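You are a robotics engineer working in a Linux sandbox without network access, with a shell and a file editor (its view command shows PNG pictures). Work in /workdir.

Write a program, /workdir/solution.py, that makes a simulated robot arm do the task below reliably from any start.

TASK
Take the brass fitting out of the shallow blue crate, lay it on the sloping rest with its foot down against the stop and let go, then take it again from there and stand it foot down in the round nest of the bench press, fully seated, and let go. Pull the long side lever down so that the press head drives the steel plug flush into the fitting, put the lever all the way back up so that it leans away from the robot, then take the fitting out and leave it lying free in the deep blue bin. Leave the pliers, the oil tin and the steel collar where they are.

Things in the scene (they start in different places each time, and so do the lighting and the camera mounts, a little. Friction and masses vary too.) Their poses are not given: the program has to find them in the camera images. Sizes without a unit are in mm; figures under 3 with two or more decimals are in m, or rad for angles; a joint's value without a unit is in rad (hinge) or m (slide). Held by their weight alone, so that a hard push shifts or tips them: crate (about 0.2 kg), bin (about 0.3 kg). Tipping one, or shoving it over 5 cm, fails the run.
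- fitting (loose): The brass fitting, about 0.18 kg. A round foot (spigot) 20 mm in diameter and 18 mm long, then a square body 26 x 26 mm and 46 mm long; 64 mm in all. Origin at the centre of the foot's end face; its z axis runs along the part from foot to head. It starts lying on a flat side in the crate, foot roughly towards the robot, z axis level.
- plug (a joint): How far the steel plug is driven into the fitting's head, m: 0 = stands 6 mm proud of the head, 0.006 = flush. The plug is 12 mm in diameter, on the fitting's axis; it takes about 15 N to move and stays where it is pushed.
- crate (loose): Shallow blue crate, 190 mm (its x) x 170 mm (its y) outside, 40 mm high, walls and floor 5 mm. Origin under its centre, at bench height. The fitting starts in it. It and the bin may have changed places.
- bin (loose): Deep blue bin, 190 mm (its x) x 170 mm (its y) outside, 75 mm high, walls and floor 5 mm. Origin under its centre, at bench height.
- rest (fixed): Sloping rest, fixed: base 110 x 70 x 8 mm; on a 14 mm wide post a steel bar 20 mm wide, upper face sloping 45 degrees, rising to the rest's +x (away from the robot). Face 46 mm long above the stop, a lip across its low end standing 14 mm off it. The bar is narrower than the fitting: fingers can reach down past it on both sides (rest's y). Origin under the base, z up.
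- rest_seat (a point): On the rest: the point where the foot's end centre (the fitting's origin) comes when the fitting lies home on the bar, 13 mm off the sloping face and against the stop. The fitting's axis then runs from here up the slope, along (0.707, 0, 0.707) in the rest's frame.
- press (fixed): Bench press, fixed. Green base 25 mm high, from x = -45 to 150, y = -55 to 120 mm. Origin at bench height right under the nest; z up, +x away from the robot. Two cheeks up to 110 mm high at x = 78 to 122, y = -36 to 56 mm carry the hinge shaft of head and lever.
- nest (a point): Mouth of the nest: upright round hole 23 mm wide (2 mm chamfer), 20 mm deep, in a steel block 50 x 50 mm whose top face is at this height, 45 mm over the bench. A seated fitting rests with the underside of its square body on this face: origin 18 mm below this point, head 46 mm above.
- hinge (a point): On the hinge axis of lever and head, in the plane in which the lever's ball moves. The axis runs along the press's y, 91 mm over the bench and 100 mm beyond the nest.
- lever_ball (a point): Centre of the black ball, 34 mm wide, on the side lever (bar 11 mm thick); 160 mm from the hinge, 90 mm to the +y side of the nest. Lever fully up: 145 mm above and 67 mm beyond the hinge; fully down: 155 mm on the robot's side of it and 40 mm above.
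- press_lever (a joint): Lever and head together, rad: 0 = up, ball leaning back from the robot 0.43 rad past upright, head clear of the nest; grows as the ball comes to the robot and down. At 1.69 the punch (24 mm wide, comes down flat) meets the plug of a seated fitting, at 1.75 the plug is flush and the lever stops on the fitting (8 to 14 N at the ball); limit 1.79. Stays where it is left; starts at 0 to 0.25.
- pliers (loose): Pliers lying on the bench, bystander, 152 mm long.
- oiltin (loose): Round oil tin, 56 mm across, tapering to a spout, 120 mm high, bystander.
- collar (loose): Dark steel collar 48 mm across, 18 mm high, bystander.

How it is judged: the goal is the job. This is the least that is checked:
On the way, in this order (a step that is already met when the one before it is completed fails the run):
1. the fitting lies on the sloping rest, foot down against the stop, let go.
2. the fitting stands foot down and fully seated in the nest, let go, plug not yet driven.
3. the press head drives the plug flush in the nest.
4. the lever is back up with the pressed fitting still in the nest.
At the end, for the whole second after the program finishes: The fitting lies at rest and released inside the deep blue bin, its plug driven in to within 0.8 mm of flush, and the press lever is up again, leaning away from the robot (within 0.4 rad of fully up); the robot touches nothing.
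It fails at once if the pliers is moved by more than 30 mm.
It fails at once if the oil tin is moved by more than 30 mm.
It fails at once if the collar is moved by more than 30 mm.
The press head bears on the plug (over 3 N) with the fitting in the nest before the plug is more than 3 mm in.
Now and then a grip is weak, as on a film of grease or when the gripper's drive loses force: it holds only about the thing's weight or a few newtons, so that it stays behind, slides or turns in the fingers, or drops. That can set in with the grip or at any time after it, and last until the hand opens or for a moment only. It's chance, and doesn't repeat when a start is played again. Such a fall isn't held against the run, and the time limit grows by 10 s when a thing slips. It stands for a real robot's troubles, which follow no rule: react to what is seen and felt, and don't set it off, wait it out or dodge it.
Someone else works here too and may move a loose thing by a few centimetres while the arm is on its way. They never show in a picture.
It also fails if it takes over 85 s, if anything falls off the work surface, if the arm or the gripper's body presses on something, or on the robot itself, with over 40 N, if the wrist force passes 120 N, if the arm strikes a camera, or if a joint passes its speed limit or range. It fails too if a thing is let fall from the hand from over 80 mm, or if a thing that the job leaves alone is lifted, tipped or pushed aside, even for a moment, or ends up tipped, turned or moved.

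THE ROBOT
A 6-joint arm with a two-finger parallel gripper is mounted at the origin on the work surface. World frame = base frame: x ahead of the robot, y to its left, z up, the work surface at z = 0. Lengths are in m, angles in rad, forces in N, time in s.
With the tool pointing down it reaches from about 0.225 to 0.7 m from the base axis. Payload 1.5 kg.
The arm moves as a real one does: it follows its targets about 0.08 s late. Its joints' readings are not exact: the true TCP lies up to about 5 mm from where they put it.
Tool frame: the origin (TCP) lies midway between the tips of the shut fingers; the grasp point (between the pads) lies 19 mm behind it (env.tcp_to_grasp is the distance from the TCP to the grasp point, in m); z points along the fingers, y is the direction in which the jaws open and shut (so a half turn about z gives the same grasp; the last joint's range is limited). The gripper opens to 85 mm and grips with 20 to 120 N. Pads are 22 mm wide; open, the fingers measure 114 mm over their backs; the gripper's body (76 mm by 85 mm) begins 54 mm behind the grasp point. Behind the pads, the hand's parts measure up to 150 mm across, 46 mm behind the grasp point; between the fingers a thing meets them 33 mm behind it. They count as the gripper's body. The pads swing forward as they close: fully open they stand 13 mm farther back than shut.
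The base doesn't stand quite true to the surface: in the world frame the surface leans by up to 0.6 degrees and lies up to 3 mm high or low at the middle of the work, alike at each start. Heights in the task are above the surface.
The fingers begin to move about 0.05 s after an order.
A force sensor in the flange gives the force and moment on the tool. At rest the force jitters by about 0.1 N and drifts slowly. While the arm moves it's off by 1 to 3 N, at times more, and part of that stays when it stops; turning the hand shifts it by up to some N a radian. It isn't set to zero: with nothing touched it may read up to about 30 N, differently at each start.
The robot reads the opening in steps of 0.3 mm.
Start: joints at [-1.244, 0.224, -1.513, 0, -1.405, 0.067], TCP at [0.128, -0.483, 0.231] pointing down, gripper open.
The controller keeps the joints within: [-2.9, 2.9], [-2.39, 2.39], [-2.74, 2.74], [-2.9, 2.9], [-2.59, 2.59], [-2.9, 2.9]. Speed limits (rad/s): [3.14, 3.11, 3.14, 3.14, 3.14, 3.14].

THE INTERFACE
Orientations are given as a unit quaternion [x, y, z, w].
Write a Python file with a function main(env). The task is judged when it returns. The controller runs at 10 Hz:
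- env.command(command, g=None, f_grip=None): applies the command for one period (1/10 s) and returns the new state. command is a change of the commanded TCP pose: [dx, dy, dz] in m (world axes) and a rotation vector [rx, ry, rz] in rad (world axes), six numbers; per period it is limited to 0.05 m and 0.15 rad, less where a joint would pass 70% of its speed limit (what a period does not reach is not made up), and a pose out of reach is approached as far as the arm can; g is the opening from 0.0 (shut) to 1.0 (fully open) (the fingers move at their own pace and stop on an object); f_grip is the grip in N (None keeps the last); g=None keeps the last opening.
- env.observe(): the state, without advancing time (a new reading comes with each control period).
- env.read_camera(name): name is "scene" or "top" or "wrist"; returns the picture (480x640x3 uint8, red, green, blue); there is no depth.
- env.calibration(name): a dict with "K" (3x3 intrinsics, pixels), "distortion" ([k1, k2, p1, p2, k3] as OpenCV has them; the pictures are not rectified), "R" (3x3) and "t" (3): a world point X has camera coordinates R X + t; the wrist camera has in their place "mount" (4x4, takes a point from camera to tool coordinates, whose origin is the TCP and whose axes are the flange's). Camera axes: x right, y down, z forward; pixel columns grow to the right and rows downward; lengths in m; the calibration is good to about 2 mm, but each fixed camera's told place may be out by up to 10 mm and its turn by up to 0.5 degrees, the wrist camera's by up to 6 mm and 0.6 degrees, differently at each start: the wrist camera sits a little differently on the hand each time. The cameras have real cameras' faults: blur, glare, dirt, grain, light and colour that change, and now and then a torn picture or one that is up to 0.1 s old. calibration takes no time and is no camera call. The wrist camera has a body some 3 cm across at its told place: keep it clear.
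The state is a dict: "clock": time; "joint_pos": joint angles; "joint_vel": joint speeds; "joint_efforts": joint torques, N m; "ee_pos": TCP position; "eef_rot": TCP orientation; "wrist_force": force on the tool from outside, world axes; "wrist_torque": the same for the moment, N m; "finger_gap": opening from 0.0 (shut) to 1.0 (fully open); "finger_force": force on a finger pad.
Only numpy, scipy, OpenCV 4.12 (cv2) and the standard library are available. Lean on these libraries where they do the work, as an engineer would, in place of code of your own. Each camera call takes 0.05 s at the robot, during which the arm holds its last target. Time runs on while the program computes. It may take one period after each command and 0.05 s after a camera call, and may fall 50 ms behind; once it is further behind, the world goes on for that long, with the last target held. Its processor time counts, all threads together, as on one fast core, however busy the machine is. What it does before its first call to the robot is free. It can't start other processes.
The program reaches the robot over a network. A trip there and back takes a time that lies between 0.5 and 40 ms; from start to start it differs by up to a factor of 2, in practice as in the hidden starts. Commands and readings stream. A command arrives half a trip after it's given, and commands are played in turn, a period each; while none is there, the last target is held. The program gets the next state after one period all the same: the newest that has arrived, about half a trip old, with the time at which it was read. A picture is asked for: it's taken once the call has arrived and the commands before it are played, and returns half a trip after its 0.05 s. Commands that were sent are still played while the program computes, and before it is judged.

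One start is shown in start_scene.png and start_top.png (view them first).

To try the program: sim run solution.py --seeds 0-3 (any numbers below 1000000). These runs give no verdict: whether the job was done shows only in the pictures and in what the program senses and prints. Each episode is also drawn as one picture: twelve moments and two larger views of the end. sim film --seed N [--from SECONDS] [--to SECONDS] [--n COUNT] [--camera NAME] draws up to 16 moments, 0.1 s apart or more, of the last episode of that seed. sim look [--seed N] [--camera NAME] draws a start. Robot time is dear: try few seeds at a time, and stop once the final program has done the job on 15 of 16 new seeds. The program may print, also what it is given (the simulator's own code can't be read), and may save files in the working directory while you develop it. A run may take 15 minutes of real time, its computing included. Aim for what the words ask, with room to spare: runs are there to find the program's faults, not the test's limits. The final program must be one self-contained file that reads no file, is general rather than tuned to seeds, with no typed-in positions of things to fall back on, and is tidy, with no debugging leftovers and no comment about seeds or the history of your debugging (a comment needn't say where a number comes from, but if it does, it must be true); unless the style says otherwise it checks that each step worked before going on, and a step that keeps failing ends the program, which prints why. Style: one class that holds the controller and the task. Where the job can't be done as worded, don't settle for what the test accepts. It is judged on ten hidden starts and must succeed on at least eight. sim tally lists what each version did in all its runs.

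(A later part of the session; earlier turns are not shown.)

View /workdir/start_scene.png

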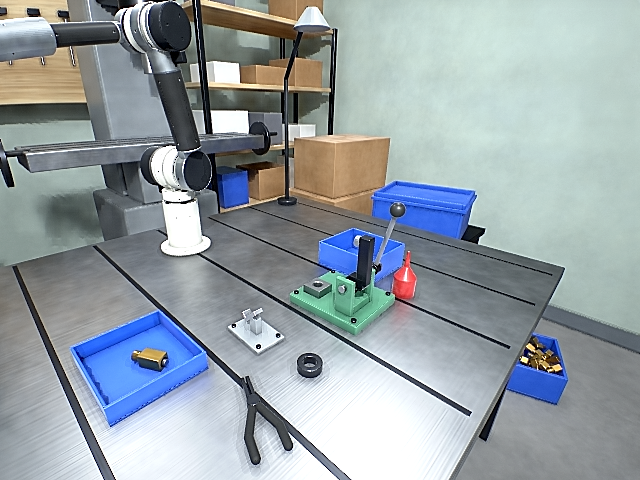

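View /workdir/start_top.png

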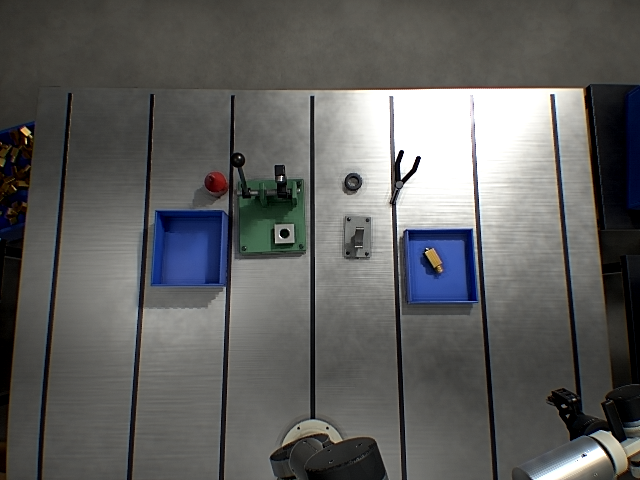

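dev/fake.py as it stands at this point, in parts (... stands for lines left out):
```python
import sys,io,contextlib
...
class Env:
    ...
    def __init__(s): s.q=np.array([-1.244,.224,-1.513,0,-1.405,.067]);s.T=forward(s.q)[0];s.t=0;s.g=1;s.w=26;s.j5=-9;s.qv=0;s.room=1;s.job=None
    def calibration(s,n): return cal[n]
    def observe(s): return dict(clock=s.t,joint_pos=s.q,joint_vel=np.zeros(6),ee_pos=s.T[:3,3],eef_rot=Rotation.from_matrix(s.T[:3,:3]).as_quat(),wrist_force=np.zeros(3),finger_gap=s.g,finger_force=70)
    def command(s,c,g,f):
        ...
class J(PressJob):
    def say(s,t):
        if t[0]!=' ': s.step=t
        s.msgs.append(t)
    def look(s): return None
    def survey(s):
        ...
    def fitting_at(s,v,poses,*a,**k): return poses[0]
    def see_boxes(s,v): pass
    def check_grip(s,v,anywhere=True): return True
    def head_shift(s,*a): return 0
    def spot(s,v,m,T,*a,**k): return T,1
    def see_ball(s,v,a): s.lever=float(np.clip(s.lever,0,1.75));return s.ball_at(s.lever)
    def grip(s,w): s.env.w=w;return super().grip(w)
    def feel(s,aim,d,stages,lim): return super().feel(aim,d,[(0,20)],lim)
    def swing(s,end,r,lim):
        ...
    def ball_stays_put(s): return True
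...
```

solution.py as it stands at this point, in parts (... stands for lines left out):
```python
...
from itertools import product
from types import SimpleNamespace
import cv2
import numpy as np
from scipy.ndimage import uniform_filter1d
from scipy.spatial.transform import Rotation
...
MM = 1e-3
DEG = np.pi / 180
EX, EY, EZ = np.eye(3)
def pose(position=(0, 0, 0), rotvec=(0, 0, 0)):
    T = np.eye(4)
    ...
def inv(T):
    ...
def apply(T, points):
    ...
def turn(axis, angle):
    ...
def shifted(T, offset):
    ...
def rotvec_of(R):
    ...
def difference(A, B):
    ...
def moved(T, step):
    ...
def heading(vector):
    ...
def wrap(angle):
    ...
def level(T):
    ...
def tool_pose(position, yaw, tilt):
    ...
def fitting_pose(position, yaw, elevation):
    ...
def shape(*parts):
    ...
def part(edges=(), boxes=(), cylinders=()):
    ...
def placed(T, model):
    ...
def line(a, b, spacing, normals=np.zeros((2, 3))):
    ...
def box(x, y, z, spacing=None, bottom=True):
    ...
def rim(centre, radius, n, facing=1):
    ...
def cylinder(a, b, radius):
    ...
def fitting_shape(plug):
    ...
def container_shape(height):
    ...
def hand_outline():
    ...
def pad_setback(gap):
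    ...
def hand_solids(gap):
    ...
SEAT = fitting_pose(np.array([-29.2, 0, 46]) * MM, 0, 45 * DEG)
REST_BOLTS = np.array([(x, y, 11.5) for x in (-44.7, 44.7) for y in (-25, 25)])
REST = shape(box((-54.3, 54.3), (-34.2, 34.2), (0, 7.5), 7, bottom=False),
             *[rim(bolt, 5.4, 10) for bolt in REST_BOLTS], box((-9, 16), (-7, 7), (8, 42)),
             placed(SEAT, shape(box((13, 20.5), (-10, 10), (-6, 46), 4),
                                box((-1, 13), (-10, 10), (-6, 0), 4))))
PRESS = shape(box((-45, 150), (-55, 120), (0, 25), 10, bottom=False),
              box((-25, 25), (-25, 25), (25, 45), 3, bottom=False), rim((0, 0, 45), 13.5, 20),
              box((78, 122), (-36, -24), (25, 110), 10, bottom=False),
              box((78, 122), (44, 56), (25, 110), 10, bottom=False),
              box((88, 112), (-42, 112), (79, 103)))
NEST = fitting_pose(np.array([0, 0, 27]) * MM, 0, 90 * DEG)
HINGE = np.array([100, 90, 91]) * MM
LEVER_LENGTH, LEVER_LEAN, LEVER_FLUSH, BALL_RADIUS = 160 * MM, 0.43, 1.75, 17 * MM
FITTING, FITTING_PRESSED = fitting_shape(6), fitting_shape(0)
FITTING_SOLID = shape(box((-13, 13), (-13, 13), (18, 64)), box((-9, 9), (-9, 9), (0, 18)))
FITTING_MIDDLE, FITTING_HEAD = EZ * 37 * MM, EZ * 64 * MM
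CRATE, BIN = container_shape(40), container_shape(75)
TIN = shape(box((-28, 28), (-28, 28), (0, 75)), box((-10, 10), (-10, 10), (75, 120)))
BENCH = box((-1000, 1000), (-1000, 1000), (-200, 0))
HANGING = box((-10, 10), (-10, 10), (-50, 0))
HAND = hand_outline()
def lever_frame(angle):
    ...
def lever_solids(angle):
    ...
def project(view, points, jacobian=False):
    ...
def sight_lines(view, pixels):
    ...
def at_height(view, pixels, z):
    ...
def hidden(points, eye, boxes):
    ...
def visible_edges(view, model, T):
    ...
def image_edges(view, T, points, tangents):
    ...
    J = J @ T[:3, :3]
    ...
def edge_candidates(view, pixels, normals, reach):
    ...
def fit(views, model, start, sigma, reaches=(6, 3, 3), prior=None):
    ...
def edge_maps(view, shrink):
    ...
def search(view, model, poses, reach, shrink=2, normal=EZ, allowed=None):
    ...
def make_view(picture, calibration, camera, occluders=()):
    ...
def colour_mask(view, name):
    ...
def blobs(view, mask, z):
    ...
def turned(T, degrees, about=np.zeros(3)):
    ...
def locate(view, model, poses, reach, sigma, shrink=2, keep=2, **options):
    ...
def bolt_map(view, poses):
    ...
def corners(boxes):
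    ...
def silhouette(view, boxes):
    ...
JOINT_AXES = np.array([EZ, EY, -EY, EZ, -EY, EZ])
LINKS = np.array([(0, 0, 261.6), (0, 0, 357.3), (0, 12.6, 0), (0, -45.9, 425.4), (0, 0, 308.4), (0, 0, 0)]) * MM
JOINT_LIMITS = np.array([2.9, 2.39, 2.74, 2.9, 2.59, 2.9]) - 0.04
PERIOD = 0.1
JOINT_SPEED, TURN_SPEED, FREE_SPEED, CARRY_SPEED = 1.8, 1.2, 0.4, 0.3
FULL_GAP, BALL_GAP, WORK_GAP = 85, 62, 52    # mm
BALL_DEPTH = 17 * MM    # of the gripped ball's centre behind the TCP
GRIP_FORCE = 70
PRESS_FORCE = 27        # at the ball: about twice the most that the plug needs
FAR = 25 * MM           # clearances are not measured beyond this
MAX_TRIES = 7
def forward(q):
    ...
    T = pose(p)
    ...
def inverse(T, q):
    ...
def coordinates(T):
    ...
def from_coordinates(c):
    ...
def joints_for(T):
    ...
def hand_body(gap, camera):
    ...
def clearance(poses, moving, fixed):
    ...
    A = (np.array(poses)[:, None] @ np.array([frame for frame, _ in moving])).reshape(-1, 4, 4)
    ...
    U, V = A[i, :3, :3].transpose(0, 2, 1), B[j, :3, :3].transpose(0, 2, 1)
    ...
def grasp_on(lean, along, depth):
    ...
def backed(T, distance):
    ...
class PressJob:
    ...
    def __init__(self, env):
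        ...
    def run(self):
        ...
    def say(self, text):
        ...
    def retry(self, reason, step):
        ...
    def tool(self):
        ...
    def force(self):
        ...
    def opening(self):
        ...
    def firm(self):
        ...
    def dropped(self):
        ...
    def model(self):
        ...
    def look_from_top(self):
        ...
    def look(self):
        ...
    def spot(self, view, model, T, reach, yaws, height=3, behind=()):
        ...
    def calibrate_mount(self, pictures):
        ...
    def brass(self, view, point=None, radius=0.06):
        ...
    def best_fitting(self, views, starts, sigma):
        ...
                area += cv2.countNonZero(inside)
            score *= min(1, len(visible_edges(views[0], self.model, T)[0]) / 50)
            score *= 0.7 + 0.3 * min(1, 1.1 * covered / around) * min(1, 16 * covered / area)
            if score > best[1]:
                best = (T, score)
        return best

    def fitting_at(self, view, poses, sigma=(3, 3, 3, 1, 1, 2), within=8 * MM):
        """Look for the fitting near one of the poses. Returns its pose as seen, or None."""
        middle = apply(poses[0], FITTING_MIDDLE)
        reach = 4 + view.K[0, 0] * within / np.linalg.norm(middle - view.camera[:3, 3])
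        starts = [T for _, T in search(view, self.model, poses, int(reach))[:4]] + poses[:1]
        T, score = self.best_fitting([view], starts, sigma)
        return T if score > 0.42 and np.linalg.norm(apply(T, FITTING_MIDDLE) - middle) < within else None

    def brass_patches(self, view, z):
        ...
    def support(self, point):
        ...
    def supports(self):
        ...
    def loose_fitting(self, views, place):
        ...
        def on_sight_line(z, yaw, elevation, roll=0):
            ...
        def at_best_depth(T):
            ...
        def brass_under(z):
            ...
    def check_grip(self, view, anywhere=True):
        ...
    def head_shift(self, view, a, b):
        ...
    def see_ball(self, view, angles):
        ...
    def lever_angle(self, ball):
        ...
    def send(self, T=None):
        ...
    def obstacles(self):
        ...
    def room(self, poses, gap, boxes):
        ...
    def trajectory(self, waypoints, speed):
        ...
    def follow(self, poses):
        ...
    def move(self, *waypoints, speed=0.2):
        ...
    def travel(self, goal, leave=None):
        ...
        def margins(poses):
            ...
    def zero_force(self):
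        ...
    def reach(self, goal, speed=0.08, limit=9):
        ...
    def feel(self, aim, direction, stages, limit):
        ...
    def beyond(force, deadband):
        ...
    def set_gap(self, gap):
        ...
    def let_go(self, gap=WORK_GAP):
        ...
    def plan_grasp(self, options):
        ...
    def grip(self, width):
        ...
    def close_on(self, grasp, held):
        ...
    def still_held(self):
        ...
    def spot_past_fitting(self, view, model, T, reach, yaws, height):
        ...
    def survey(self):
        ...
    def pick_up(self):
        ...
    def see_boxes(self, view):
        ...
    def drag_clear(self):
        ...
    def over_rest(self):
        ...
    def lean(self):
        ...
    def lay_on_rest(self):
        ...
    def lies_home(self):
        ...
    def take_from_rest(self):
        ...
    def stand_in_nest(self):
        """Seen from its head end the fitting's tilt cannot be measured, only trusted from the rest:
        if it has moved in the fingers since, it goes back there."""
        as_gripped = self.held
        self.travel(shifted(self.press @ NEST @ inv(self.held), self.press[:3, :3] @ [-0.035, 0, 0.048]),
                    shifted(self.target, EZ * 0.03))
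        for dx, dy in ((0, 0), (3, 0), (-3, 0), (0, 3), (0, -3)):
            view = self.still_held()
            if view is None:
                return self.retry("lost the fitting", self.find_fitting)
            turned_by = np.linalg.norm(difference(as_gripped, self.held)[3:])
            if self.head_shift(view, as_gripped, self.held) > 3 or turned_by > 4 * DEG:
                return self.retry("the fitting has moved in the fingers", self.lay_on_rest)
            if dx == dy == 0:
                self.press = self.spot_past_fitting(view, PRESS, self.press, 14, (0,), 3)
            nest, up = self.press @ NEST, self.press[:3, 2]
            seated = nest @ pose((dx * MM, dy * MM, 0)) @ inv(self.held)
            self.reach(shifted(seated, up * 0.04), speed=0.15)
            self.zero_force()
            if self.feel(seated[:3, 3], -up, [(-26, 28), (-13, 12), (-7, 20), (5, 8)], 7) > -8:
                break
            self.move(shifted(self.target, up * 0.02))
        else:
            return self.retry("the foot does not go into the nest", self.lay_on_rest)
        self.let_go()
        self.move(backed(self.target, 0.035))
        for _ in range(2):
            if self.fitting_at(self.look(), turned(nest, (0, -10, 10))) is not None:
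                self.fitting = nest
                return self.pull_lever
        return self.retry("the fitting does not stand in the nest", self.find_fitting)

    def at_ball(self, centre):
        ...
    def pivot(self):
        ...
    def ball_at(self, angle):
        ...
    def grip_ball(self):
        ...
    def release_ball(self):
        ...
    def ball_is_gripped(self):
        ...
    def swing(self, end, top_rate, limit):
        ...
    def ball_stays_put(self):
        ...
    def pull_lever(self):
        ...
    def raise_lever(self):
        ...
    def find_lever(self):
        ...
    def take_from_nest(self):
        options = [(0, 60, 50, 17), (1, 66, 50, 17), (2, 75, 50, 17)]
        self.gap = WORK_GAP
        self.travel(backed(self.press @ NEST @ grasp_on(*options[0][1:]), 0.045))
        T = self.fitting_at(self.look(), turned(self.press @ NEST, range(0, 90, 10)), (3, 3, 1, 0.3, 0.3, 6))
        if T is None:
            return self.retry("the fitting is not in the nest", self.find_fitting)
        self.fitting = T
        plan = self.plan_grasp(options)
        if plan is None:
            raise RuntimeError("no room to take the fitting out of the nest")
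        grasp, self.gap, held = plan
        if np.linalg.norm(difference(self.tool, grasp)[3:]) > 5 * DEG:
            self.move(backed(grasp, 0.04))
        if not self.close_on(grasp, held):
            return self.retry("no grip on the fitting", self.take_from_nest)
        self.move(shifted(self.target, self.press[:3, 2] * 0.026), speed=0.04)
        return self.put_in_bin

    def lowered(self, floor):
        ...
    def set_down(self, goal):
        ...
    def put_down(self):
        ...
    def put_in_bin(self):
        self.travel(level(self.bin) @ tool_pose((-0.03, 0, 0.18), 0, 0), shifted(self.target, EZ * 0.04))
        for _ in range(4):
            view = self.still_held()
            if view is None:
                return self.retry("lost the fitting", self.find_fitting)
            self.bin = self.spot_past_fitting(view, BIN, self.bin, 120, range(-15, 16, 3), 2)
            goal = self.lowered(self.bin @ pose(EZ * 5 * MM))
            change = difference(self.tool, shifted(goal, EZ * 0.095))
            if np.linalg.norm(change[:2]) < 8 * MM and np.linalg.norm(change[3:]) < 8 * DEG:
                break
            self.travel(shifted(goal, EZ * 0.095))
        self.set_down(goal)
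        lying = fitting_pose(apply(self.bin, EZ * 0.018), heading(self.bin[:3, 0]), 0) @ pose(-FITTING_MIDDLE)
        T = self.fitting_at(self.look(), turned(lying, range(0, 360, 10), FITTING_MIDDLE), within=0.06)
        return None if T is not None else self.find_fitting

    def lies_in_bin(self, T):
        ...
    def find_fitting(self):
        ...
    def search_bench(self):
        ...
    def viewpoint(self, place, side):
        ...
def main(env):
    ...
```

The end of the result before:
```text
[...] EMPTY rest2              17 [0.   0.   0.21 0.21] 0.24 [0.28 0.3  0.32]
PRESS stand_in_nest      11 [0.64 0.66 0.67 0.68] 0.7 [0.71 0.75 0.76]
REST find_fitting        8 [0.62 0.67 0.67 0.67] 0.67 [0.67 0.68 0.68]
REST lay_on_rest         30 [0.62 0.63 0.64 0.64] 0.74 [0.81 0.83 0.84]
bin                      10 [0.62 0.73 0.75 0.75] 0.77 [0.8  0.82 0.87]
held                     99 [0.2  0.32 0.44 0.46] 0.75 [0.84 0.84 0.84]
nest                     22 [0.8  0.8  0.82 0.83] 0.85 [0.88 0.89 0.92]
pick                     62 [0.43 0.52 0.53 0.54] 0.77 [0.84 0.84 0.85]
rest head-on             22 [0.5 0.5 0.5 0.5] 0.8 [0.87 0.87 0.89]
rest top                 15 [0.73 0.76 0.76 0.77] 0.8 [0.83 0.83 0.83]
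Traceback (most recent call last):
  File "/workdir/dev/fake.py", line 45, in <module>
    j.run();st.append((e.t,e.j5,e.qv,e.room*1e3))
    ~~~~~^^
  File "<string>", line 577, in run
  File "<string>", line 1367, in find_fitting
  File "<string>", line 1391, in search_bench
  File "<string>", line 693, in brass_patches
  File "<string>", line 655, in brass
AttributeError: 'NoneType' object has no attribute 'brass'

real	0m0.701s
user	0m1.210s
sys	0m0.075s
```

```bash
cd /workdir; wc -l solution.py; grep -n "def " solution.py | awk '{print $3 $2}' | sed 's/(.*//' | sort | uniq -d; grep -n "^class\|^# ---\|    # ---" solution.py; sed -i 's/    def look(s): return None/    def look(s): return None\n    def search_bench(s): raise RuntimeError("lost")/' dev/fake.py; python3 dev/fake.py 3
```

```text
1412 solution.py
21:# ---------------------------------------------------------------- geometry
86:# ---------------------------------------------------------------- shapes
219:# ---------------------------------------------------------------- vision
450:# ---------------------------------------------------------------- the arm and the hand
548:class PressJob:
589:    # ------------------------------------------------------------ sensing
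784:    # ------------------------------------------------------------ moving
924:    # ------------------------------------------------------------ grasping
988:    # ------------------------------------------------------------ the steps
0 ['lay_on_rest', '  lost the fitting', 'find_fitting', 'giving up: lost'] 25.0 survey [529.1  63.9  -8.3] [481.5 -70.5  11.6] [480.7 348.4   1.3] [680.  252.4]
1 ['lay_on_rest', '  lost the fitting', 'find_fitting', 'giving up: lost'] 25.0 survey [510.9  47.   -6.8] [540.4 -81.6   3.2] [ 488.6 -295.     5.7] [647.2 259.5]
2 ['lay_on_rest', '  lost the fitting', 'find_fitting', 'giving up: lost'] 8.1 pick_up [554.4  70.    1.3] [509.  -85.2  -4.5] [459.2 361.2  -8.2] [675.1 266.8]
3 [ 6.5  -0.56  1.21  8.15] [ 7.5  -0.43  1.68 25.  ]
```

```bash
cd /workdir; sed -i 's/    def look(s): return None/    def look(s): return 1/' dev/fake.py; python3 - <<'E'
exec(open('dev/ed.py').read())
sub("within=8 * MM):","within=8 * MM, least=0.38):")
sub("return T if score > 0.42 and np.linalg","return T if score > least and np.linalg")
sub("turned(nest, (0, -10, 10))) is not None","turned(nest, (0, -10, 10)), least=0.48) is not None")
sub("(3, 3, 1, 0.3, 0.3, 6))","(3, 3, 1, 0.3, 0.3, 6), least=0.48)")
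sub("FITTING_MIDDLE), within=0.06)\n        return None","FITTING_MIDDLE), within=0.06, least=0.55)\n        return None")
save()
E
time python3 dev/fake.py 200
```

```text
0 ['raise_lever', 'take_from_nest', 'put_in_bin', 'done: the pressed fitting lies in the bin'] 10.7 put_in_bin [529.1  63.9  -8.3] [481.5 -70.5  11.6] [480.7 348.4   1.3] [680.  252.4]
1 ['raise_lever', 'take_from_nest', 'put_in_bin', 'done: the pressed fitting lies in the bin'] 10.7 put_in_bin [510.9  47.   -6.8] [540.4 -81.6   3.2] [ 488.6 -295.     5.7] [647.2 259.5]
2 ['raise_lever', 'take_from_nest', 'put_in_bin', 'done: the pressed fitting lies in the bin'] 8.1 pick_up [554.4  70.    1.3] [509.  -85.2  -4.5] [459.2 361.2  -8.2] [675.1 266.8]
3 ['raise_lever', 'take_from_nest', 'put_in_bin', 'done: the pressed fitting lies in the bin'] 8.6 pick_up [542.7  61.1  -8.1] [ 516.4 -111.7  -11.5] [ 440.  -265.8   -4. ] [627.4 294. ]
4 ['raise_lever', 'take_from_nest', 'put_in_bin', 'done: the pressed fitting lies in the bin'] 1.3 put_in_bin [527.7 114.7   8.1] [521.4 -74.2  -0.1] [472.9 352.9  -2.6] [628. 301.]
5 ['raise_lever', 'take_from_nest', 'put_in_bin', 'done: the pressed fitting lies in the bin'] 10.7 put_in_bin [556.4  55.4   8.5] [560.1 -69.9  -0.6] [ 446.6 -306.1   -1.7] [685.2 252.8]
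6 ['raise_lever', 'take_from_nest', 'put_in_bin', 'done: the pressed fitting lies in the bin'] 10.7 put_in_bin [539.4  80.9   7.7] [485.9 -68.6 -12.1] [454.4 324.4  14. ] [682.2 265.8]
7 ['raise_lever', 'take_from_nest', 'put_in_bin', 'done: the pressed fitting lies in the bin'] 6.3 pick_up [522.6  65.2  -1.6] [553.6 -83.   12.9] [ 504.8 -345.5   -2.8] [683.7 253. ]
8 ['raise_lever', 'take_from_nest', 'put_in_bin', 'done: the pressed fitting lies in the bin'] 10.7 put_in_bin [548.4 106.7   0.2] [511.  -58.3  -5.2] [438.3 360.4   9.4] [672.4 310.2]
9 ['raise_lever', 'take_from_nest', 'put_in_bin', 'done: the pressed fitting lies in the bin'] 8.1 pick_up [490.9  92.1  -5.5] [532.  -84.6  12.9] [ 437.7 -321.2  -13.1] [670.8 256.1]
10 ['raise_lever', 'take_from_nest', 'put_in_bin', 'done: the pressed fitting lies in the bin'] 10.7 put_in_bin [552.8  53.9  -7.7] [486.3 -66.8   3.8] [469.7 303.1   5.2] [655.5 305.3]
11 ['raise_lever', 'take_from_nest', 'put_in_bin', 'done: the pressed fitting lies in the bin'] 10.7 put_in_bin [559.   57.8   8.3] [552.1 -92.8   8.8] [ 426.5 -276.5   -3.5] [642.8 319.6]
12 ['raise_lever', 'take_from_nest', 'put_in_bin', 'done: the pressed fitting lies in the bin'] 5.3 pick_up [535.2 100.2   5.4] [509.  -71.6  -7.7] [456.2 323.4   1.2] [672.1 309.6]
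13 ['raise_lever', 'take_from_nest', 'put_in_bin', 'done: the pressed fitting lies in the bin'] 8.1 pick_up [515.5  75.   -1.4] [ 532.8 -116.8   12.1] [ 478.3 -356.     6.3] [659.8 307.8]
14 ['raise_lever', 'take_from_nest', 'put_in_bin', 'done: the pressed fitting lies in the bin'] 10.7 put_in_bin [508.3  97.7  -1.1] [ 533.  -116.5    6.3] [448.  305.2  10.9] [626.  298.7]
15 ['raise_lever', 'take_from_nest', 'put_in_bin', 'done: the pressed fitting lies in the bin'] 10.7 put_in_bin [555.2  59.    0.2] [ 482.2 -114.1   10.7] [ 475.8 -358.8    6.4] [670.2 295.2]
16 ['raise_lever', 'take_from_nest', 'put_in_bin', 'done: the pressed fitting lies in the bin'] 10.7 put_in_bin [559.3 109.7  -6.3] [533.1 -78.4 -10.2] [451.3 347.3  12. ] [660.9 283.4]
17 ['raise_lever', 'take_from_nest', 'put_in_bin', 'done: the pressed fitting lies in the bin'] 10.7 put_in_bin [557.9  52.5  -0.9] [ 515.5 -109.4    7. ] [ 455.3 -308.    -2.2] [622.8 263.6]
18 ['raise_lever', 'take_from_nest', 'put_in_bin', 'done: the pressed fitting lies in the bin'] 10.7 put_in_bin [514.7 102.7   3.3] [555.3 -74.2   5.4] [511.3 355.8  -9.6] [647.8 264.2]
19 ['raise_lever', 'take_from_nest', 'put_in_bin', 'done: the pressed fitting lies in the bin'] 8.4 pick_up [497.5 103.1  -5.9] [532.8 -60.8   6.1] [ 503.7 -282.2   11.7] [664.2 274.9]
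20 ['raise_lever', 'take_from_nest', 'put_in_bin', 'done: the pressed fitting lies in the bin'] 7.2 pick_up [520.6  92.    4.7] [489.9 -83.1  -2.4] [481.4 345.5   2.6] [640.1 266. ]
21 ['raise_lever', 'take_from_nest', 'put_in_bin', 'done: the pressed fitting lies in the bin'] 7.9 pick_up [520.2 103.9  -0.2] [ 522.8 -107.7   -9.6] [ 456.9 -302.4    1.9] [685.6 277.1]
22 ['raise_lever', 'take_from_nest', 'put_in_bin', 'done: the pressed fitting lies in the bin'] 10.7 put_in_bin [500.   64.4  -2.5] [531.9 -89.6  -4.1] [483.7 344.1   1.7] [643.8 271.2]
23 ['raise_lever', 'take_from_nest', 'put_in_bin', 'done: the pressed fitting lies in the bin'] 10.7 put_in_bin [558.8  75.    6.2] [487.3 -66.4  12.4] [ 438.3 -262.8   11.9] [687.2 292.3]
24 ['raise_lever', 'take_from_nest', 'put_in_bin', 'done: the pressed fitting lies in the bin'] 8.1 pick_up [498.9  96.1   1.2] [561.  -95.   -2.6] [450.7 308.5   4.5] [667.1 289.8]
25 ['raise_lever', 'take_from_nest', 'put_in_bin', 'done: the pressed fitting lies in the bin'] 10.7 put_in_bin [481.5  82.4  -6. ] [ 552.6 -123.5   -3.5] [ 442.3 -331.8   12.8] [649.2 277. ]
26 ['raise_lever', 'take_from_nest', 'put_in_bin', 'done: the pressed fitting lies in the bin'] 10.7 put_in_bin [537.6 100.7   1.6] [ 491.8 -119.4   -5. ] [512.8 327.8  11.9] [669.6 272.2]
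27 ['raise_lever', 'take_from_nest', 'put_in_bin', 'done: the pressed fitting lies in the bin'] 10.7 put_in_bin [530.8  93.1   1.6] [490.4 -80.2 -13.8] [ 431.9 -317.3    3.7] [646.4 299.6]
28 ['raise_lever', 'take_from_nest', 'put_in_bin', 'done: the pressed fitting lies in the bin'] -12.0 put_in_bin [486.6  91.5   4.5] [494.8 -78.8  -4. ] [511.5 350.1  -6.8] [636.9 301.2]
29 ['raise_lever', 'take_from_nest', 'put_in_bin', 'done: the pressed fitting lies in the bin'] 10.7 put_in_bin [496.  101.4  -0.9] [558.9 -84.7   8.1] [ 469.4 -312.8    9.7] [632.1 309.6]
30 ['raise_lever', 'take_from_nest', 'put_in_bin', 'done: the pressed fitting lies in the bin'] 10.7 put_in_bin [557.5  50.    5.1] [ 522.8 -116.3   -3.7] [458.1 309.5  -6.2] [686.5 252.1]
31 ['raise_lever', 'take_from_nest', 'put_in_bin', 'done: the pressed fitting lies in the bin'] 10.7 put_in_bin [542.6  68.2  -4.6] [545.3 -93.1  -9.8] [ 509.  -309.   -10.4] [635.8 281.7]
32 ['raise_lever', 'take_from_nest', 'put_in_bin', 'done: the pressed fitting lies in the bin'] 10.3 pick_up [558.5  75.    6.1] [481.3 -76.9  -2.8] [469.9 305.9  12.9] [680.1 282.7]
33 ['raise_lever', 'take_from_nest', 'put_in_bin', 'done: the pressed fitting lies in the bin'] 10.7 put_in_bin [537.1  84.6   8.6] [517.8 -58.8  -2.4] [ 476.6 -295.4   -9. ] [622.4 319.1]
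34 ['raise_lever', 'take_from_nest', 'put_in_bin', 'done: the pressed fitting lies in the bin'] 10.7 put_in_bin [540.7  98.    6.2] [492.3 -74.9  -0.8] [452.6 348.7  10.4] [684.3 270.3]
35 ['raise_lever', 'take_from_nest', 'put_in_bin', 'done: the pressed fitting lies in the bin'] 10.7 put_in_bin [548.   88.5  -5.5] [541.9 -74.1 -11.9] [ 485.3 -341.9   -0.9] [689.5 251.1]
36 ['raise_lever', 'take_from_nest', 'put_in_bin', 'done: the pressed fitting lies in the bin'] 10.7 put_in_bin [490.3  99.1  -8.7] [ 530.8 -112.2    7.5] [467.9 333.9  -6.2] [683.5 302.7]
37 ['raise_lever', 'take_from_nest', 'put_in_bin', 'done: the pressed fitting lies in the bin'] 10.7 put_in_bin [513.4 101.1   6. ] [ 548.8 -108.7  -13.3] [ 506.  -306.6   -3.7] [669.9 299.7]
38 ['raise_lever', 'take_from_nest', 'put_in_bin', 'done: the pressed fitting lies in the bin'] 9.0 pick_up [550.6  70.7   6.2] [ 525.4 -119.3   -1.4] [449.1 332.2  10.6] [673.9 315.9]
39 ['raise_lever', 'take_from_nest', 'put_in_bin', 'done: the pressed fitting lies in the bin'] 10.7 put_in_bin [521.9  57.2  -2. ] [506.2 -60.2   4. ] [ 476.7 -324.5   -1.3] [662. 252.]
40 ['raise_lever', 'take_from_nest', 'put_in_bin', 'done: the pressed fitting lies in the bin'] -3.3 put_in_bin [495.6 101.3   6.1] [514.9 -70.4  -6.2] [490.6 333.6  -1.8] [640.6 297.6]
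41 ['raise_lever', 'take_from_nest', 'put_in_bin', 'done: the pressed fitting lies in the bin'] 10.7 put_in_bin [547.7  70.    1.2] [525.3 -83.  -11.8] [ 460.2 -310.8    5.2] [646.  253.2]
42 ['raise_lever', 'take_from_nest', 'put_in_bin', 'done: the pressed fitting lies in the bin'] -16.0 put_in_bin [523.   53.6   2.6] [495.5 -69.8   5.1] [514.  340.3  -8.2] [644.  295.9]
43 ['raise_lever', 'take_from_nest', 'put_in_bin', 'done: the pressed fitting lies in the bin'] 10.7 put_in_bin [547.7  52.5  -3.8] [ 551.1 -106.6  -11.9] [ 454.5 -304.   -14.4] [659.4 310. ]
44 ['raise_lever', 'take_from_nest', 'put_in_bin', 'done: the pressed fitting lies in the bin'] 10.7 put_in_bin [487.6  51.6   8.5] [540.  -76.4   1.8] [427.  357.4  -2.5] [656.6 289.8]
45 ['raise_lever', 'take_from_nest', 'put_in_bin', 'done: the pressed fitting lies in the bin'] 10.7 put_in_bin [496.8  66.5   1.1] [551.6 -95.4 -12.9] [ 488.4 -300.9    4.9] [651.8 257.7]
46 ['raise_lever', 'take_from_nest', 'put_in_bin', 'done: the pressed fitting lies in the bin'] 8.1 pick_up [511.8 104.2  -4.2] [ 564.8 -117.5    7.5] [422.  308.9  11.1] [676.  277.7]
47 ['raise_lever', 'take_from_nest', 'put_in_bin', 'done: the pressed fitting lies in the bin'] 10.7 put_in_bin [486.5 105.7   0.3] [ 546.9 -107.    -8. ] [ 456.6 -274.1   -1. ] [643.6 273.9]
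48 ['raise_lever', 'take_from_nest', 'put_in_bin', 'done: the pressed fitting lies in the bin'] 10.7 put_in_bin [499.3  98.7  -8.7] [ 491.7 -107.6   10.4] [452.2 328.7 -11.8] [676.1 267.1]
49 ['raise_lever', 'take_from_nest', 'put_in_bin', 'done: the pressed fitting lies in the bin'] 10.7 put_in_bin [508.8 105.6   4.4] [ 498.1 -119.3   -9.2] [ 466.9 -304.5   -3.4] [672.8 298.2]
50 ['raise_lever', 'take_from_nest', 'put_in_bin', 'done: the pressed fitting lies in the bin'] 10.7 put_in_bin [539.3  86.6   0.7] [480.9 -72.5  -3.2] [430.7 333.7  -3.9] [657.8 292.7]
51 ['raise_lever', 'take_from_nest', 'put_in_bin', 'done: the pressed fitting lies in the bin'] 7.9 pick_up [552.   94.2  -5.3] [ 567.  -102.1    9.1] [ 510.3 -279.5   -5.3] [683.9 260.7]
52 ['raise_lever', 'take_from_nest', 'put_in_bin', 'done: the pressed fitting lies in the bin'] 10.7 put_in_bin [515.8  54.2  -3.5] [513.7 -78.4  -5.1] [473.  342.1   8.6] [658.2 311.4]
53 ['raise_lever', 'take_from_nest', 'put_in_bin', 'done: the pressed fitting lies in the bin'] 6.8 pick_up [504.5 112.2  -6.1] [ 488.  -104.6    4. ] [ 463.8 -276.5   -5.3] [663.6 287.8]
54 ['raise_lever', 'take_from_nest', 'put_in_bin', 'done: the pressed fitting lies in the bin'] 8.1 pick_up [515.9  58.8  -4.1] [483.8 -86.   -2.1] [485.9 332.5  -2.5] [625.3 251.8]
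55 ['raise_lever', 'take_from_nest', 'put_in_bin', 'done: the pressed fitting lies in the bin'] 10.7 put_in_bin [476.1 110.2  -3.2] [555.9 -60.6   6.4] [ 489.9 -277.2    1.3] [666.  275.4]
56 ['raise_lever', 'take_from_nest', 'put_in_bin', 'done: the pressed fitting lies in the bin'] -10.0 put_in_bin [527.4  86.6  -7.1] [533.3 -74.2   1. ] [487.3 346.7  -8.8] [627.2 319.7]
57 ['raise_lever', 'take_from_nest', 'put_in_bin', 'done: the pressed fitting lies in the bin'] 10.7 put_in_bin [475.3  81.2  -2.3] [ 559.5 -102.6    4.6] [ 456.8 -336.2  -12.4] [623.6 265.6]
58 ['raise_lever', 'take_from_nest', 'put_in_bin', 'done: the pressed fitting lies in the bin'] 5.8 pick_up [475.4  47.3   8.8] [ 502.1 -122.3    3.5] [475.2 321.1   7. ] [656.  266.4]
59 ['raise_lever', 'take_from_nest', 'put_in_bin', 'done: the pressed fitting lies in the bin'] 10.7 put_in_bin [543.7  68.3   1.1] [485.  -88.1 -13.2] [ 432.5 -314.1    8.4] [669.4 275.8]
60 ['raise_lever', 'take_from_nest', 'put_in_bin', 'done: the pressed fitting lies in the bin'] 10.7 put_in_bin [484.8  78.6   3.9] [563.4 -68.2  13.2] [464.1 322.5   2.7] [683.4 279.1]
61 ['raise_lever', 'take_from_nest', 'put_in_bin', 'done: the pressed fitting lies in the bin'] 8.1 pick_up [551.  106.1  -4. ] [516.6 -91.   13.2] [ 434.7 -273.     0.2] [686.9 312.3]
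62 ['raise_lever', 'take_from_nest', 'put_in_bin', 'done: the pressed fitting lies in the bin'] 10.7 put_in_bin [530.2  70.8   1.6] [494.2 -58.3   6.2] [454.  363.5   6.4] [642.4 252.1]
63 ['raise_lever', 'take_from_nest', 'put_in_bin', 'done: the pressed fitting lies in the bin'] 7.7 pick_up [480.5  98.2  -4.9] [ 557.5 -124.2   -8.6] [ 420.5 -319.1   -2. ] [657.3 297.7]
64 ['raise_lever', 'take_from_nest', 'put_in_bin', 'done: the pressed fitting lies in the bin'] 10.7 put_in_bin [543.4  58.1  -2.2] [539.3 -63.8   8.8] [428.5 359.1   8.7] [623.9 272.4]
65 ['raise_lever', 'take_from_nest', 'put_in_bin', 'done: the pressed fitting lies in the bin'] 8.1 pick_up [544.   85.7  -5.4] [ 567.3 -105.2    6.3] [ 458.8 -355.2    4.7] [620.8 253.7]
66 ['raise_lever', 'take_from_nest', 'put_in_bin', 'done: the pressed fitting lies in the bin'] 10.7 put_in_bin [551.1  55.7  -3.7] [ 568.5 -121.8    9.5] [436.4 331.5  13.7] [665.7 273.5]
67 ['raise_lever', 'take_from_nest', 'put_in_bin', 'done: the pressed fitting lies in the bin'] 10.7 put_in_bin [494.6  96.2   4.6] [ 526.2 -123.6   -7.8] [ 496.7 -269.4   -3.2] [684.7 297.6]
68 ['raise_lever', 'take_from_nest', 'put_in_bin', 'done: the pressed fitting lies in the bin'] 9.5 pick_up [516.2  73.5  -4.3] [486.6 -59.8   2. ] [453.6 357.2  -0.4] [636.5 310.2]
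69 ['raise_lever', 'take_from_nest', 'put_in_bin', 'done: the pressed fitting lies in the bin'] 10.7 put_in_bin [526.  113.9   3.7] [497.8 -84.9  11. ] [ 465.4 -296.7  -14.8] [673.4 317.3]
70 ['raise_lever', 'take_from_nest', 'put_in_bin', 'done: the pressed fitting lies in the bin'] 8.1 pick_up [484.7  47.3  -2.7] [555.3 -93.5 -10.9] [423.4 332.2  -7.5] [629.9 278.4]
71 ['raise_lever', 'take_from_nest', 'put_in_bin', 'done: the pressed fitting lies in the bin'] 10.7 put_in_bin [487.7  52.7  -5.9] [ 516.9 -108.6   -7.6] [ 511.4 -348.2   -8.3] [683.6 304.7]
72 ['raise_lever', 'take_from_nest', 'put_in_bin', 'done: the pressed fitting lies in the bin'] -2.4 put_in_bin [514.   62.2   4. ] [496.6 -65.6  11.1] [496.9 360.9  -5.9] [623.1 304.3]
73 ['raise_lever', 'take_from_nest', 'put_in_bin', 'done: the pressed fitting lies in the bin'] 10.7 put_in_bin [505.3  64.2   4.1] [ 530.3 -123.3   -4.2] [ 456.2 -307.6  -14.1] [686.4 264.8]
74 ['raise_lever', 'take_from_nest', 'put_in_bin', 'done: the pressed fitting lies in the bin'] 10.7 put_in_bin [488.1  57.    6.2] [520.4 -87.5   7.5] [467.6 361.2  -8.3] [662.9 292.1]
75 ['raise_lever', 'take_from_nest', 'put_in_bin', 'done: the pressed fitting lies in the bin'] 10.7 put_in_bin [551.1  51.    8.4] [ 496.1 -102.6    8.5] [ 453.1 -275.5   -6.2] [661.3 274.7]
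76 ['raise_lever', 'take_from_nest', 'put_in_bin', 'done: the pressed fitting lies in the bin'] 10.7 put_in_bin [550.5 109.1   1.3] [ 489.9 -107.6    8.2] [457.9 364.3  -3.6] [658.3 306. ]
77 ['raise_lever', 'take_from_nest', 'put_in_bin', 'done: the pressed fitting lies in the bin'] 10.1 pick_up [546.5  61.7  -6.8] [ 550.3 -109.7   -9.1] [ 421.8 -317.2   -2.5] [626.  255.7]
78 ['raise_lever', 'take_from_nest', 'put_in_bin', 'done: the pressed fitting lies in the bin'] 10.7 put_in_bin [555.8  46.6   2.3] [481.6 -99.4  -5.2] [428.  352.7   2.2] [654.4 252.1]
79 ['raise_lever', 'take_from_nest', 'put_in_bin', 'done: the pressed fitting lies in the bin'] 10.7 put_in_bin [490.7  48.2  -3.1] [ 485.7 -113.2    4.2] [ 511.3 -275.9  -12.2] [667.9 284.4]
< truncated lines 81-121 >
...[686.  263.6]
121 ['raise_lever', 'take_from_nest', 'put_in_bin', 'done: the pressed fitting lies in the bin'] 10.7 put_in_bin [552.   84.4   4.8] [539.3 -65.2 -11.1] [ 439.3 -316.   -14.4] [670.3 319.1]
122 ['raise_lever', 'take_from_nest', 'put_in_bin', 'done: the pressed fitting lies in the bin'] 10.7 put_in_bin [557.5  65.2   1.7] [ 560.4 -123.5    9.1] [501.6 342.1   2.3] [645.5 285.3]
123 ['raise_lever', 'take_from_nest', 'put_in_bin', 'done: the pressed fitting lies in the bin'] 10.7 put_in_bin [493.1  88.6   8.6] [ 520.1 -114.8   13.8] [ 490.8 -313.5   10.9] [637.4 262.7]
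124 ['raise_lever', 'take_from_nest', 'put_in_bin', 'done: the pressed fitting lies in the bin'] 10.7 put_in_bin [554.9  55.3   6.1] [ 551.  -117.1    1.4] [498.4 323.2  -0.4] [678.6 306.9]
125 ['raise_lever', 'take_from_nest', 'put_in_bin', 'done: the pressed fitting lies in the bin'] 10.7 put_in_bin [493.3  57.    6.3] [510. -71.   3.] [ 507.  -324.7    8.4] [624. 287.]
126 ['raise_lever', 'take_from_nest', 'put_in_bin', 'done: the pressed fitting lies in the bin'] 10.7 put_in_bin [483.5  76.4  -3.4] [ 569.3 -119.1    0.8] [442.3 345.6  -0.9] [642.  260.9]
127 ['raise_lever', 'take_from_nest', 'put_in_bin', 'done: the pressed fitting lies in the bin'] 10.7 put_in_bin [478.3  84.4   5. ] [497.  -63.1  -4.4] [ 478.3 -349.7    0. ] [672.5 259.9]
128 ['raise_lever', 'take_from_nest', 'put_in_bin', 'done: the pressed fitting lies in the bin'] 10.7 put_in_bin [489.8  77.3  -6.7] [549.8 -80.  -12.6] [438.  340.   -2.3] [652.9 265.6]
129 ['raise_lever', 'take_from_nest', 'put_in_bin', 'done: the pressed fitting lies in the bin'] 7.5 pick_up [530.8  76.7  -1.1] [498.9 -65.3  -8.5] [ 475.2 -345.4   10.2] [640.3 251.5]
130 ['raise_lever', 'take_from_nest', 'put_in_bin', 'done: the pressed fitting lies in the bin'] 10.7 put_in_bin [491.2  66.2  -5.6] [ 550.6 -106.2   13. ] [472.5 335.8   8.6] [654.7 288.3]
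131 ['raise_lever', 'take_from_nest', 'put_in_bin', 'done: the pressed fitting lies in the bin'] 10.7 put_in_bin [516.1 109.2   4.9] [ 549.1 -118.8  -11. ] [ 457.5 -297.1   -7. ] [648.1 284.9]
132 ['raise_lever', 'take_from_nest', 'put_in_bin', 'done: the pressed fitting lies in the bin'] 10.7 put_in_bin [475.2  87.1   4.6] [ 496.3 -108.7   -8.2] [498.4 364.5   9.1] [648.7 281.9]
133 ['raise_lever', 'take_from_nest', 'put_in_bin', 'done: the pressed fitting lies in the bin'] 10.7 put_in_bin [483.9  51.7  -6.4] [ 531.3 -103.6    9.4] [ 431.3 -327.5   -3. ] [645.6 266.7]
134 ['raise_lever', 'take_from_nest', 'put_in_bin', 'done: the pressed fitting lies in the bin'] 0.1 put_in_bin [530.8  90.4  -4.7] [ 521.9 -102.4   13.4] [482.9 316.5  -7.5] [636.8 295. ]
135 ['raise_lever', 'take_from_nest', 'put_in_bin', 'done: the pressed fitting lies in the bin'] 10.7 put_in_bin [533.8  86.3   5.4] [538.  -93.9   0.5] [ 503.3 -318.7    5.5] [650.5 260.9]
136 ['raise_lever', 'take_from_nest', 'put_in_bin', 'done: the pressed fitting lies in the bin'] 10.7 put_in_bin [507.3  80.8   1.1] [532.3 -70.9  -2.6] [470.6 296.6  11.3] [657.  262.2]
137 ['raise_lever', 'take_from_nest', 'put_in_bin', 'done: the pressed fitting lies in the bin'] 10.7 put_in_bin [493.3  76.2  -8. ] [552.9 -85.8  11.9] [ 465.1 -326.6    3.1] [649.2 307.4]
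138 ['raise_lever', 'take_from_nest', 'put_in_bin', 'done: the pressed fitting lies in the bin'] 10.7 put_in_bin [559.1  61.7   2.9] [548.6 -78.4 -11.5] [448.6 344.7  -7.3] [655.3 280.2]
139 ['raise_lever', 'take_from_nest', 'put_in_bin', 'done: the pressed fitting lies in the bin'] 10.7 put_in_bin [511.6  93.5   5.4] [539.2 -92.2  10.9] [ 476.4 -346.6   -5.1] [626.3 287.9]
140 ['raise_lever', 'take_from_nest', 'put_in_bin', 'done: the pressed fitting lies in the bin'] 10.7 put_in_bin [535.9  59.3  -8.4] [536.5 -88.4  -5.5] [470.7 294.4  -2.2] [675.8 314.5]
141 ['raise_lever', 'take_from_nest', 'put_in_bin', 'done: the pressed fitting lies in the bin'] 10.7 put_in_bin [522.2 111.8  -7.5] [508.  -96.5   9.2] [ 453.1 -358.2   12.7] [670.3 275.2]
142 ['raise_lever', 'take_from_nest', 'put_in_bin', 'done: the pressed fitting lies in the bin'] 8.3 pick_up [534.6  80.9   3. ] [531.5 -89.8   2.5] [430.7 297.1  -5.6] [631.6 299.4]
143 ['raise_lever', 'take_from_nest', 'put_in_bin', 'done: the pressed fitting lies in the bin'] 8.1 pick_up [484.8  73.   -2.6] [ 537.4 -103.3    4.1] [ 501.7 -261.7   11.1] [688.2 319.2]
144 ['raise_lever', 'take_from_nest', 'put_in_bin', 'done: the pressed fitting lies in the bin'] 7.7 pick_up [509.1  94.2  -1. ] [558.5 -62.9  10. ] [432.8 312.6  12.1] [644.1 280.7]
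145 ['raise_lever', 'take_from_nest', 'put_in_bin', 'done: the pressed fitting lies in the bin'] 5.7 pick_up [527.7  60.6   0.4] [518.  -63.1  12.1] [ 439.5 -315.4    6.7] [622.4 299.9]
146 ['raise_lever', 'take_from_nest', 'put_in_bin', 'done: the pressed fitting lies in the bin'] 10.7 put_in_bin [513.  105.6  -3.2] [ 485.6 -124.5    8.3] [445.2 322.5   5.9] [628.8 289.9]
147 ['raise_lever', 'take_from_nest', 'put_in_bin', 'done: the pressed fitting lies in the bin'] 8.1 pick_up [517.  110.4   2.5] [ 488.6 -116.8  -13.1] [ 461.  -271.   -14.1] [687.7 294.9]
148 ['raise_lever', 'take_from_nest', 'put_in_bin', 'done: the pressed fitting lies in the bin'] 8.1 pick_up [525.8  65.5   1.7] [561.1 -79.9 -12.3] [432.3 367.9 -12.9] [669.3 306.6]
149 ['raise_lever', 'take_from_nest', 'put_in_bin', 'done: the pressed fitting lies in the bin'] 10.7 put_in_bin [482.7  68.6   6.4] [546.4 -61.2   9.6] [ 463.4 -263.8  -13.6] [687.5 256.6]
150 ['raise_lever', 'take_from_nest', 'put_in_bin', 'done: the pressed fitting lies in the bin'] 8.9 put_in_bin [548.   57.7   6.7] [ 513.8 -120.2   10.6] [496.7 325.8   4.6] [648.3 283.5]
151 ['raise_lever', 'take_from_nest', 'put_in_bin', 'done: the pressed fitting lies in the bin'] 8.1 pick_up [504.4  74.9  -4.9] [558.4 -98.2  -4.8] [ 424.8 -262.9   14.9] [629.9 253.5]
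152 ['raise_lever', 'take_from_nest', 'put_in_bin', 'done: the pressed fitting lies in the bin'] 10.7 put_in_bin [549.5 114.   -2.9] [515.7 -81.2  -3.2] [510.5 353.5   2.7] [644.6 287.8]
153 ['raise_lever', 'take_from_nest', 'put_in_bin', 'done: the pressed fitting lies in the bin'] 10.7 put_in_bin [493.7  63.3   6.6] [512.2 -59.9 -10.3] [ 473.3 -341.8    8.3] [648.3 293.8]
154 ['raise_lever', 'take_from_nest', 'put_in_bin', 'done: the pressed fitting lies in the bin'] 8.1 pick_up [519.7 114.9  -3.7] [501.3 -75.4  10.9] [439.5 347.   13.6] [666.7 259.5]
155 ['raise_lever', 'take_from_nest', 'put_in_bin', 'done: the pressed fitting lies in the bin'] 10.7 put_in_bin [544.5  63.4  -7.9] [ 495.3 -108.4   -9.7] [ 461.2 -284.2    6.5] [643.6 267.5]
156 ['raise_lever', 'take_from_nest', 'put_in_bin', 'done: the pressed fitting lies in the bin'] 9.7 pick_up [479.3 101.5  -6.1] [565.8 -79.4  -4.1] [445.  324.5  -9.3] [653.4 302.1]
157 ['raise_lever', 'take_from_nest', 'put_in_bin', 'done: the pressed fitting lies in the bin'] 10.7 put_in_bin [514.6  82.1  -6.7] [557.1 -81.1  -3.7] [ 437.2 -337.1  -10.1] [670.6 253.2]
158 ['raise_lever', 'take_from_nest', 'put_in_bin', 'done: the pressed fitting lies in the bin'] 10.7 put_in_bin [490.9  76.8  -2.6] [ 497.5 -106.3  -10. ] [479.7 325.1   1.1] [659.2 270.9]
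159 ['raise_lever', 'take_from_nest', 'put_in_bin', 'done: the pressed fitting lies in the bin'] 10.7 put_in_bin [479.3  45.   -1.4] [516.9 -85.1  -4.5] [ 435.  -336.1   -2.8] [662.8 262.4]
160 ['raise_lever', 'take_from_nest', 'put_in_bin', 'done: the pressed fitting lies in the bin'] 10.7 put_in_bin [492.8  89.7  -3.5] [497.5 -73.9   0.9] [483.8 354.3  -7.9] [656.2 306.6]
161 ['raise_lever', 'take_from_nest', 'put_in_bin', 'done: the pressed fitting lies in the bin'] 10.7 put_in_bin [485.4  79.8   3.5] [ 544.5 -116.9    6.8] [ 443.9 -303.    12.6] [623.5 299.8]
162 ['raise_lever', 'take_from_nest', 'put_in_bin', 'done: the pressed fitting lies in the bin'] 3.6 put_in_bin [521.9  74.3   5.6] [567.  -69.6   1.8] [511.9 298.8   2.4] [655.5 256.1]
163 ['raise_lever', 'take_from_nest', 'put_in_bin', 'done: the pressed fitting lies in the bin'] 10.7 put_in_bin [540.6  76.    5.5] [481.3 -74.7  -2.5] [ 486.5 -289.4    5.6] [678.2 315.6]
164 ['raise_lever', 'take_from_nest', 'put_in_bin', 'done: the pressed fitting lies in the bin'] -8.6 put_in_bin [540.   75.3   3.3] [ 499.4 -109.7    7.6] [496.1 343.1 -13.7] [634.1 294.4]
165 ['raise_lever', 'take_from_nest', 'put_in_bin', 'done: the pressed fitting lies in the bin'] 10.7 put_in_bin [537.9  52.8  -6.9] [510.2 -59.1 -10.1] [ 514.2 -356.5  -12.7] [672.9 280.4]
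166 ['raise_lever', 'take_from_nest', 'put_in_bin', 'done: the pressed fitting lies in the bin'] 7.2 pick_up [547.5  76.1   8. ] [ 540.6 -115.9   -0.5] [503.4 301.2   8.5] [665.4 257.4]
167 ['raise_lever', 'take_from_nest', 'put_in_bin', 'done: the pressed fitting lies in the bin'] 10.7 put_in_bin [534.1  87.6  -6.5] [497.1 -75.8  14. ] [ 467.1 -267.6    2.9] [644.5 300.4]
168 ['raise_lever', 'take_from_nest', 'put_in_bin', 'done: the pressed fitting lies in the bin'] 10.7 put_in_bin [531.9  86.2  -2.9] [496.2 -87.9  -4.9] [496.4 357.6   4.8] [650.2 270.3]
169 ['raise_lever', 'take_from_nest', 'put_in_bin', 'done: the pressed fitting lies in the bin'] 6.3 pick_up [529.4  70.4   8.4] [ 565.1 -106.3  -12.4] [ 455.7 -270.3    0. ] [624.2 311.3]
170 ['raise_lever', 'take_from_nest', 'put_in_bin', 'done: the pressed fitting lies in the bin'] 10.7 put_in_bin [521.4 102.4   8.2] [ 484.5 -112.2    2.9] [471.2 326.7  11.1] [622.1 274.4]
171 ['raise_lever', 'take_from_nest', 'put_in_bin', 'done: the pressed fitting lies in the bin'] 8.1 pick_up [485.5  67.5  -3.3] [ 569.8 -100.9    6.8] [ 471.1 -337.4  -10. ] [686.1 292.1]
172 ['raise_lever', 'take_from_nest', 'put_in_bin', 'done: the pressed fitting lies in the bin'] 8.1 pick_up [516.1  84.1  -1.1] [ 513.2 -119.3    8.4] [478.  333.6   0.9] [651.2 274.8]
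173 ['raise_lever', 'take_from_nest', 'put_in_bin', 'done: the pressed fitting lies in the bin'] 10.7 put_in_bin [504.9  73.4   7.5] [489.7 -95.    4. ] [ 514.7 -359.9   -9. ] [688.9 270.5]
174 ['raise_lever', 'take_from_nest', 'put_in_bin', 'done: the pressed fitting lies in the bin'] -9.1 put_in_bin [502.7 103.3  -6.1] [ 526.4 -102.4  -12.8] [509.3 318.9   0.8] [652.6 301.9]
175 ['raise_lever', 'take_from_nest', 'put_in_bin', 'done: the pressed fitting lies in the bin'] 10.7 put_in_bin [479.4  95.5  -3. ] [526.5 -92.1  -1.8] [ 429.1 -311.9  -11.6] [662.2 285.3]
176 ['raise_lever', 'take_from_nest', 'put_in_bin', 'done: the pressed fitting lies in the bin'] 10.7 put_in_bin [522.7  78.4   5.5] [557.6 -88.5  11.1] [472.7 346.9  -6.1] [679.3 261.9]
177 ['raise_lever', 'take_from_nest', 'put_in_bin', 'done: the pressed fitting lies in the bin'] 5.8 pick_up [552.   91.4   2.3] [559.2 -80.8  -9.9] [ 508.9 -286.     8.5] [626.6 292.7]
178 ['raise_lever', 'take_from_nest', 'put_in_bin', 'done: the pressed fitting lies in the bin'] 10.7 put_in_bin [541.1  67.6  -7.6] [538.6 -96.9  -6.3] [432.1 365.7   5.8] [625.6 313.7]
179 ['raise_lever', 'take_from_nest', 'put_in_bin', 'done: the pressed fitting lies in the bin'] 8.1 pick_up [481.1  61.3  -6.6] [559.  -93.8   7. ] [ 433.4 -334.7    6.9] [641.6 300.7]
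180 ['raise_lever', 'take_from_nest', 'put_in_bin', 'done: the pressed fitting lies in the bin'] 10.7 put_in_bin [522.2  63.   -0.6] [482.2 -95.2  -2.8] [424.8 297.7   4.3] [620.7 255.2]
181 ['raise_lever', 'take_from_nest', 'put_in_bin', 'done: the pressed fitting lies in the bin'] 10.3 pick_up [537.   53.6   1.7] [569.8 -62.  -11.7] [ 490.4 -309.4    3.8] [629.5 263.5]
182 ['raise_lever', 'take_from_nest', 'put_in_bin', 'done: the pressed fitting lies in the bin'] 8.1 pick_up [495.8 111.6  -0.6] [ 484.5 -124.   -11.3] [475.1 369.5   9.9] [676.9 293. ]
183 ['raise_lever', 'take_from_nest', 'put_in_bin', 'done: the pressed fitting lies in the bin'] 10.7 put_in_bin [542.2  52.9  -7.6] [ 556.4 -119.    -9.7] [ 492.5 -352.6    1.8] [668.1 319.2]
184 ['raise_lever', 'take_from_nest', 'put_in_bin', 'done: the pressed fitting lies in the bin'] 10.7 put_in_bin [543.   86.5   3.6] [569.8 -70.3  -7.7] [428.8 317.1   5.3] [678.1 273.9]
185 ['raise_lever', 'take_from_nest', 'put_in_bin', 'done: the pressed fitting lies in the bin'] 10.7 put_in_bin [510.2  77.4   8. ] [ 562.5 -118.8   -9.2] [ 519.8 -264.1  -12.4] [666.3 316.8]
186 ['raise_lever', 'take_from_nest', 'put_in_bin', 'done: the pressed fitting lies in the bin'] 10.7 put_in_bin [548.2 105.5   0. ] [505.6 -99.5  -2. ] [476.  344.2   0.1] [680.6 266. ]
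187 ['raise_lever', 'take_from_nest', 'put_in_bin', 'done: the pressed fitting lies in the bin'] 8.1 pick_up [509.3  70.5   5.7] [491.2 -58.3  12.3] [ 464.7 -345.7   10.9] [660.7 263.7]
188 ['raise_lever', 'take_from_nest', 'put_in_bin', 'done: the pressed fitting lies in the bin'] -11.3 put_in_bin [482.6  91.7   3.9] [502.9 -70.6  11.6] [511.1 343.2  -1.6] [637.4 306. ]
189 ['raise_lever', 'take_from_nest', 'put_in_bin', 'done: the pressed fitting lies in the bin'] 10.7 put_in_bin [480.9  67.4  -5. ] [ 502.  -100.2    2.8] [ 460.3 -296.4    7.9] [627.5 293.4]
190 ['raise_lever', 'take_from_nest', 'put_in_bin', 'done: the pressed fitting lies in the bin'] 10.7 put_in_bin [483.1  60.3   2.8] [ 525.2 -123.7   -5.3] [439.8 345.1  11. ] [629.1 309.9]
191 ['raise_lever', 'take_from_nest', 'put_in_bin', 'done: the pressed fitting lies in the bin'] 10.7 put_in_bin [482.7 104.   -1.5] [537.3 -79.3  -2.2] [ 465.1 -273.6   12. ] [635.  282.7]
192 ['raise_lever', 'take_from_nest', 'put_in_bin', 'done: the pressed fitting lies in the bin'] 10.7 put_in_bin [513.4 112.3  -4.6] [556.5 -83.7  -4.1] [429.5 333.8  11.5] [688.9 298.8]
193 ['raise_lever', 'take_from_nest', 'put_in_bin', 'done: the pressed fitting lies in the bin'] 10.7 put_in_bin [544.3  91.1  -1.6] [533.8 -70.9   1.6] [ 450.1 -303.8    6.1] [664.8 273.2]
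194 ['raise_lever', 'take_from_nest', 'put_in_bin', 'done: the pressed fitting lies in the bin'] 8.1 pick_up [487.   67.8   2.6] [ 545.7 -116.6   11.8] [516.9 358.    4.1] [682.1 299. ]
195 ['raise_lever', 'take_from_nest', 'put_in_bin', 'done: the pressed fitting lies in the bin'] 10.7 put_in_bin [524.1  53.1   1.1] [511.  -88.    0.8] [ 466.3 -291.6   -4.4] [675.4 250.5]
196 ['raise_lever', 'take_from_nest', 'put_in_bin', 'done: the pressed fitting lies in the bin'] 10.7 put_in_bin [545.9  94.    7.4] [545.  -78.2 -13.9] [439.  344.    8.6] [644.9 305.8]
197 ['raise_lever', 'take_from_nest', 'put_in_bin', 'done: the pressed fitting lies in the bin'] 10.7 put_in_bin [558.8  71.   -4.1] [515.3 -70.7 -11.8] [ 515.  -270.4   14.2] [687.3 272.2]
198 ['raise_lever', 'take_from_nest', 'put_in_bin', 'done: the pressed fitting lies in the bin'] -12.4 put_in_bin [545.3  50.2   7.6] [488.8 -62.7 -12. ] [493.3 301.8 -11.3] [627.2 255.9]
199 ['raise_lever', 'take_from_nest', 'put_in_bin', 'done: the pressed fitting lies in the bin'] 8.1 pick_up [556.   84.1  -4.6] [502.7 -58.7  11.2] [ 465.6 -288.3   -8.3] [644.4 273.6]
200 [ 34.    -0.41   1.59 -16.03] [36.6  -0.28  1.86 10.71]

real	2m25.258s
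user	2m24.976s
sys	0m0.088s
```

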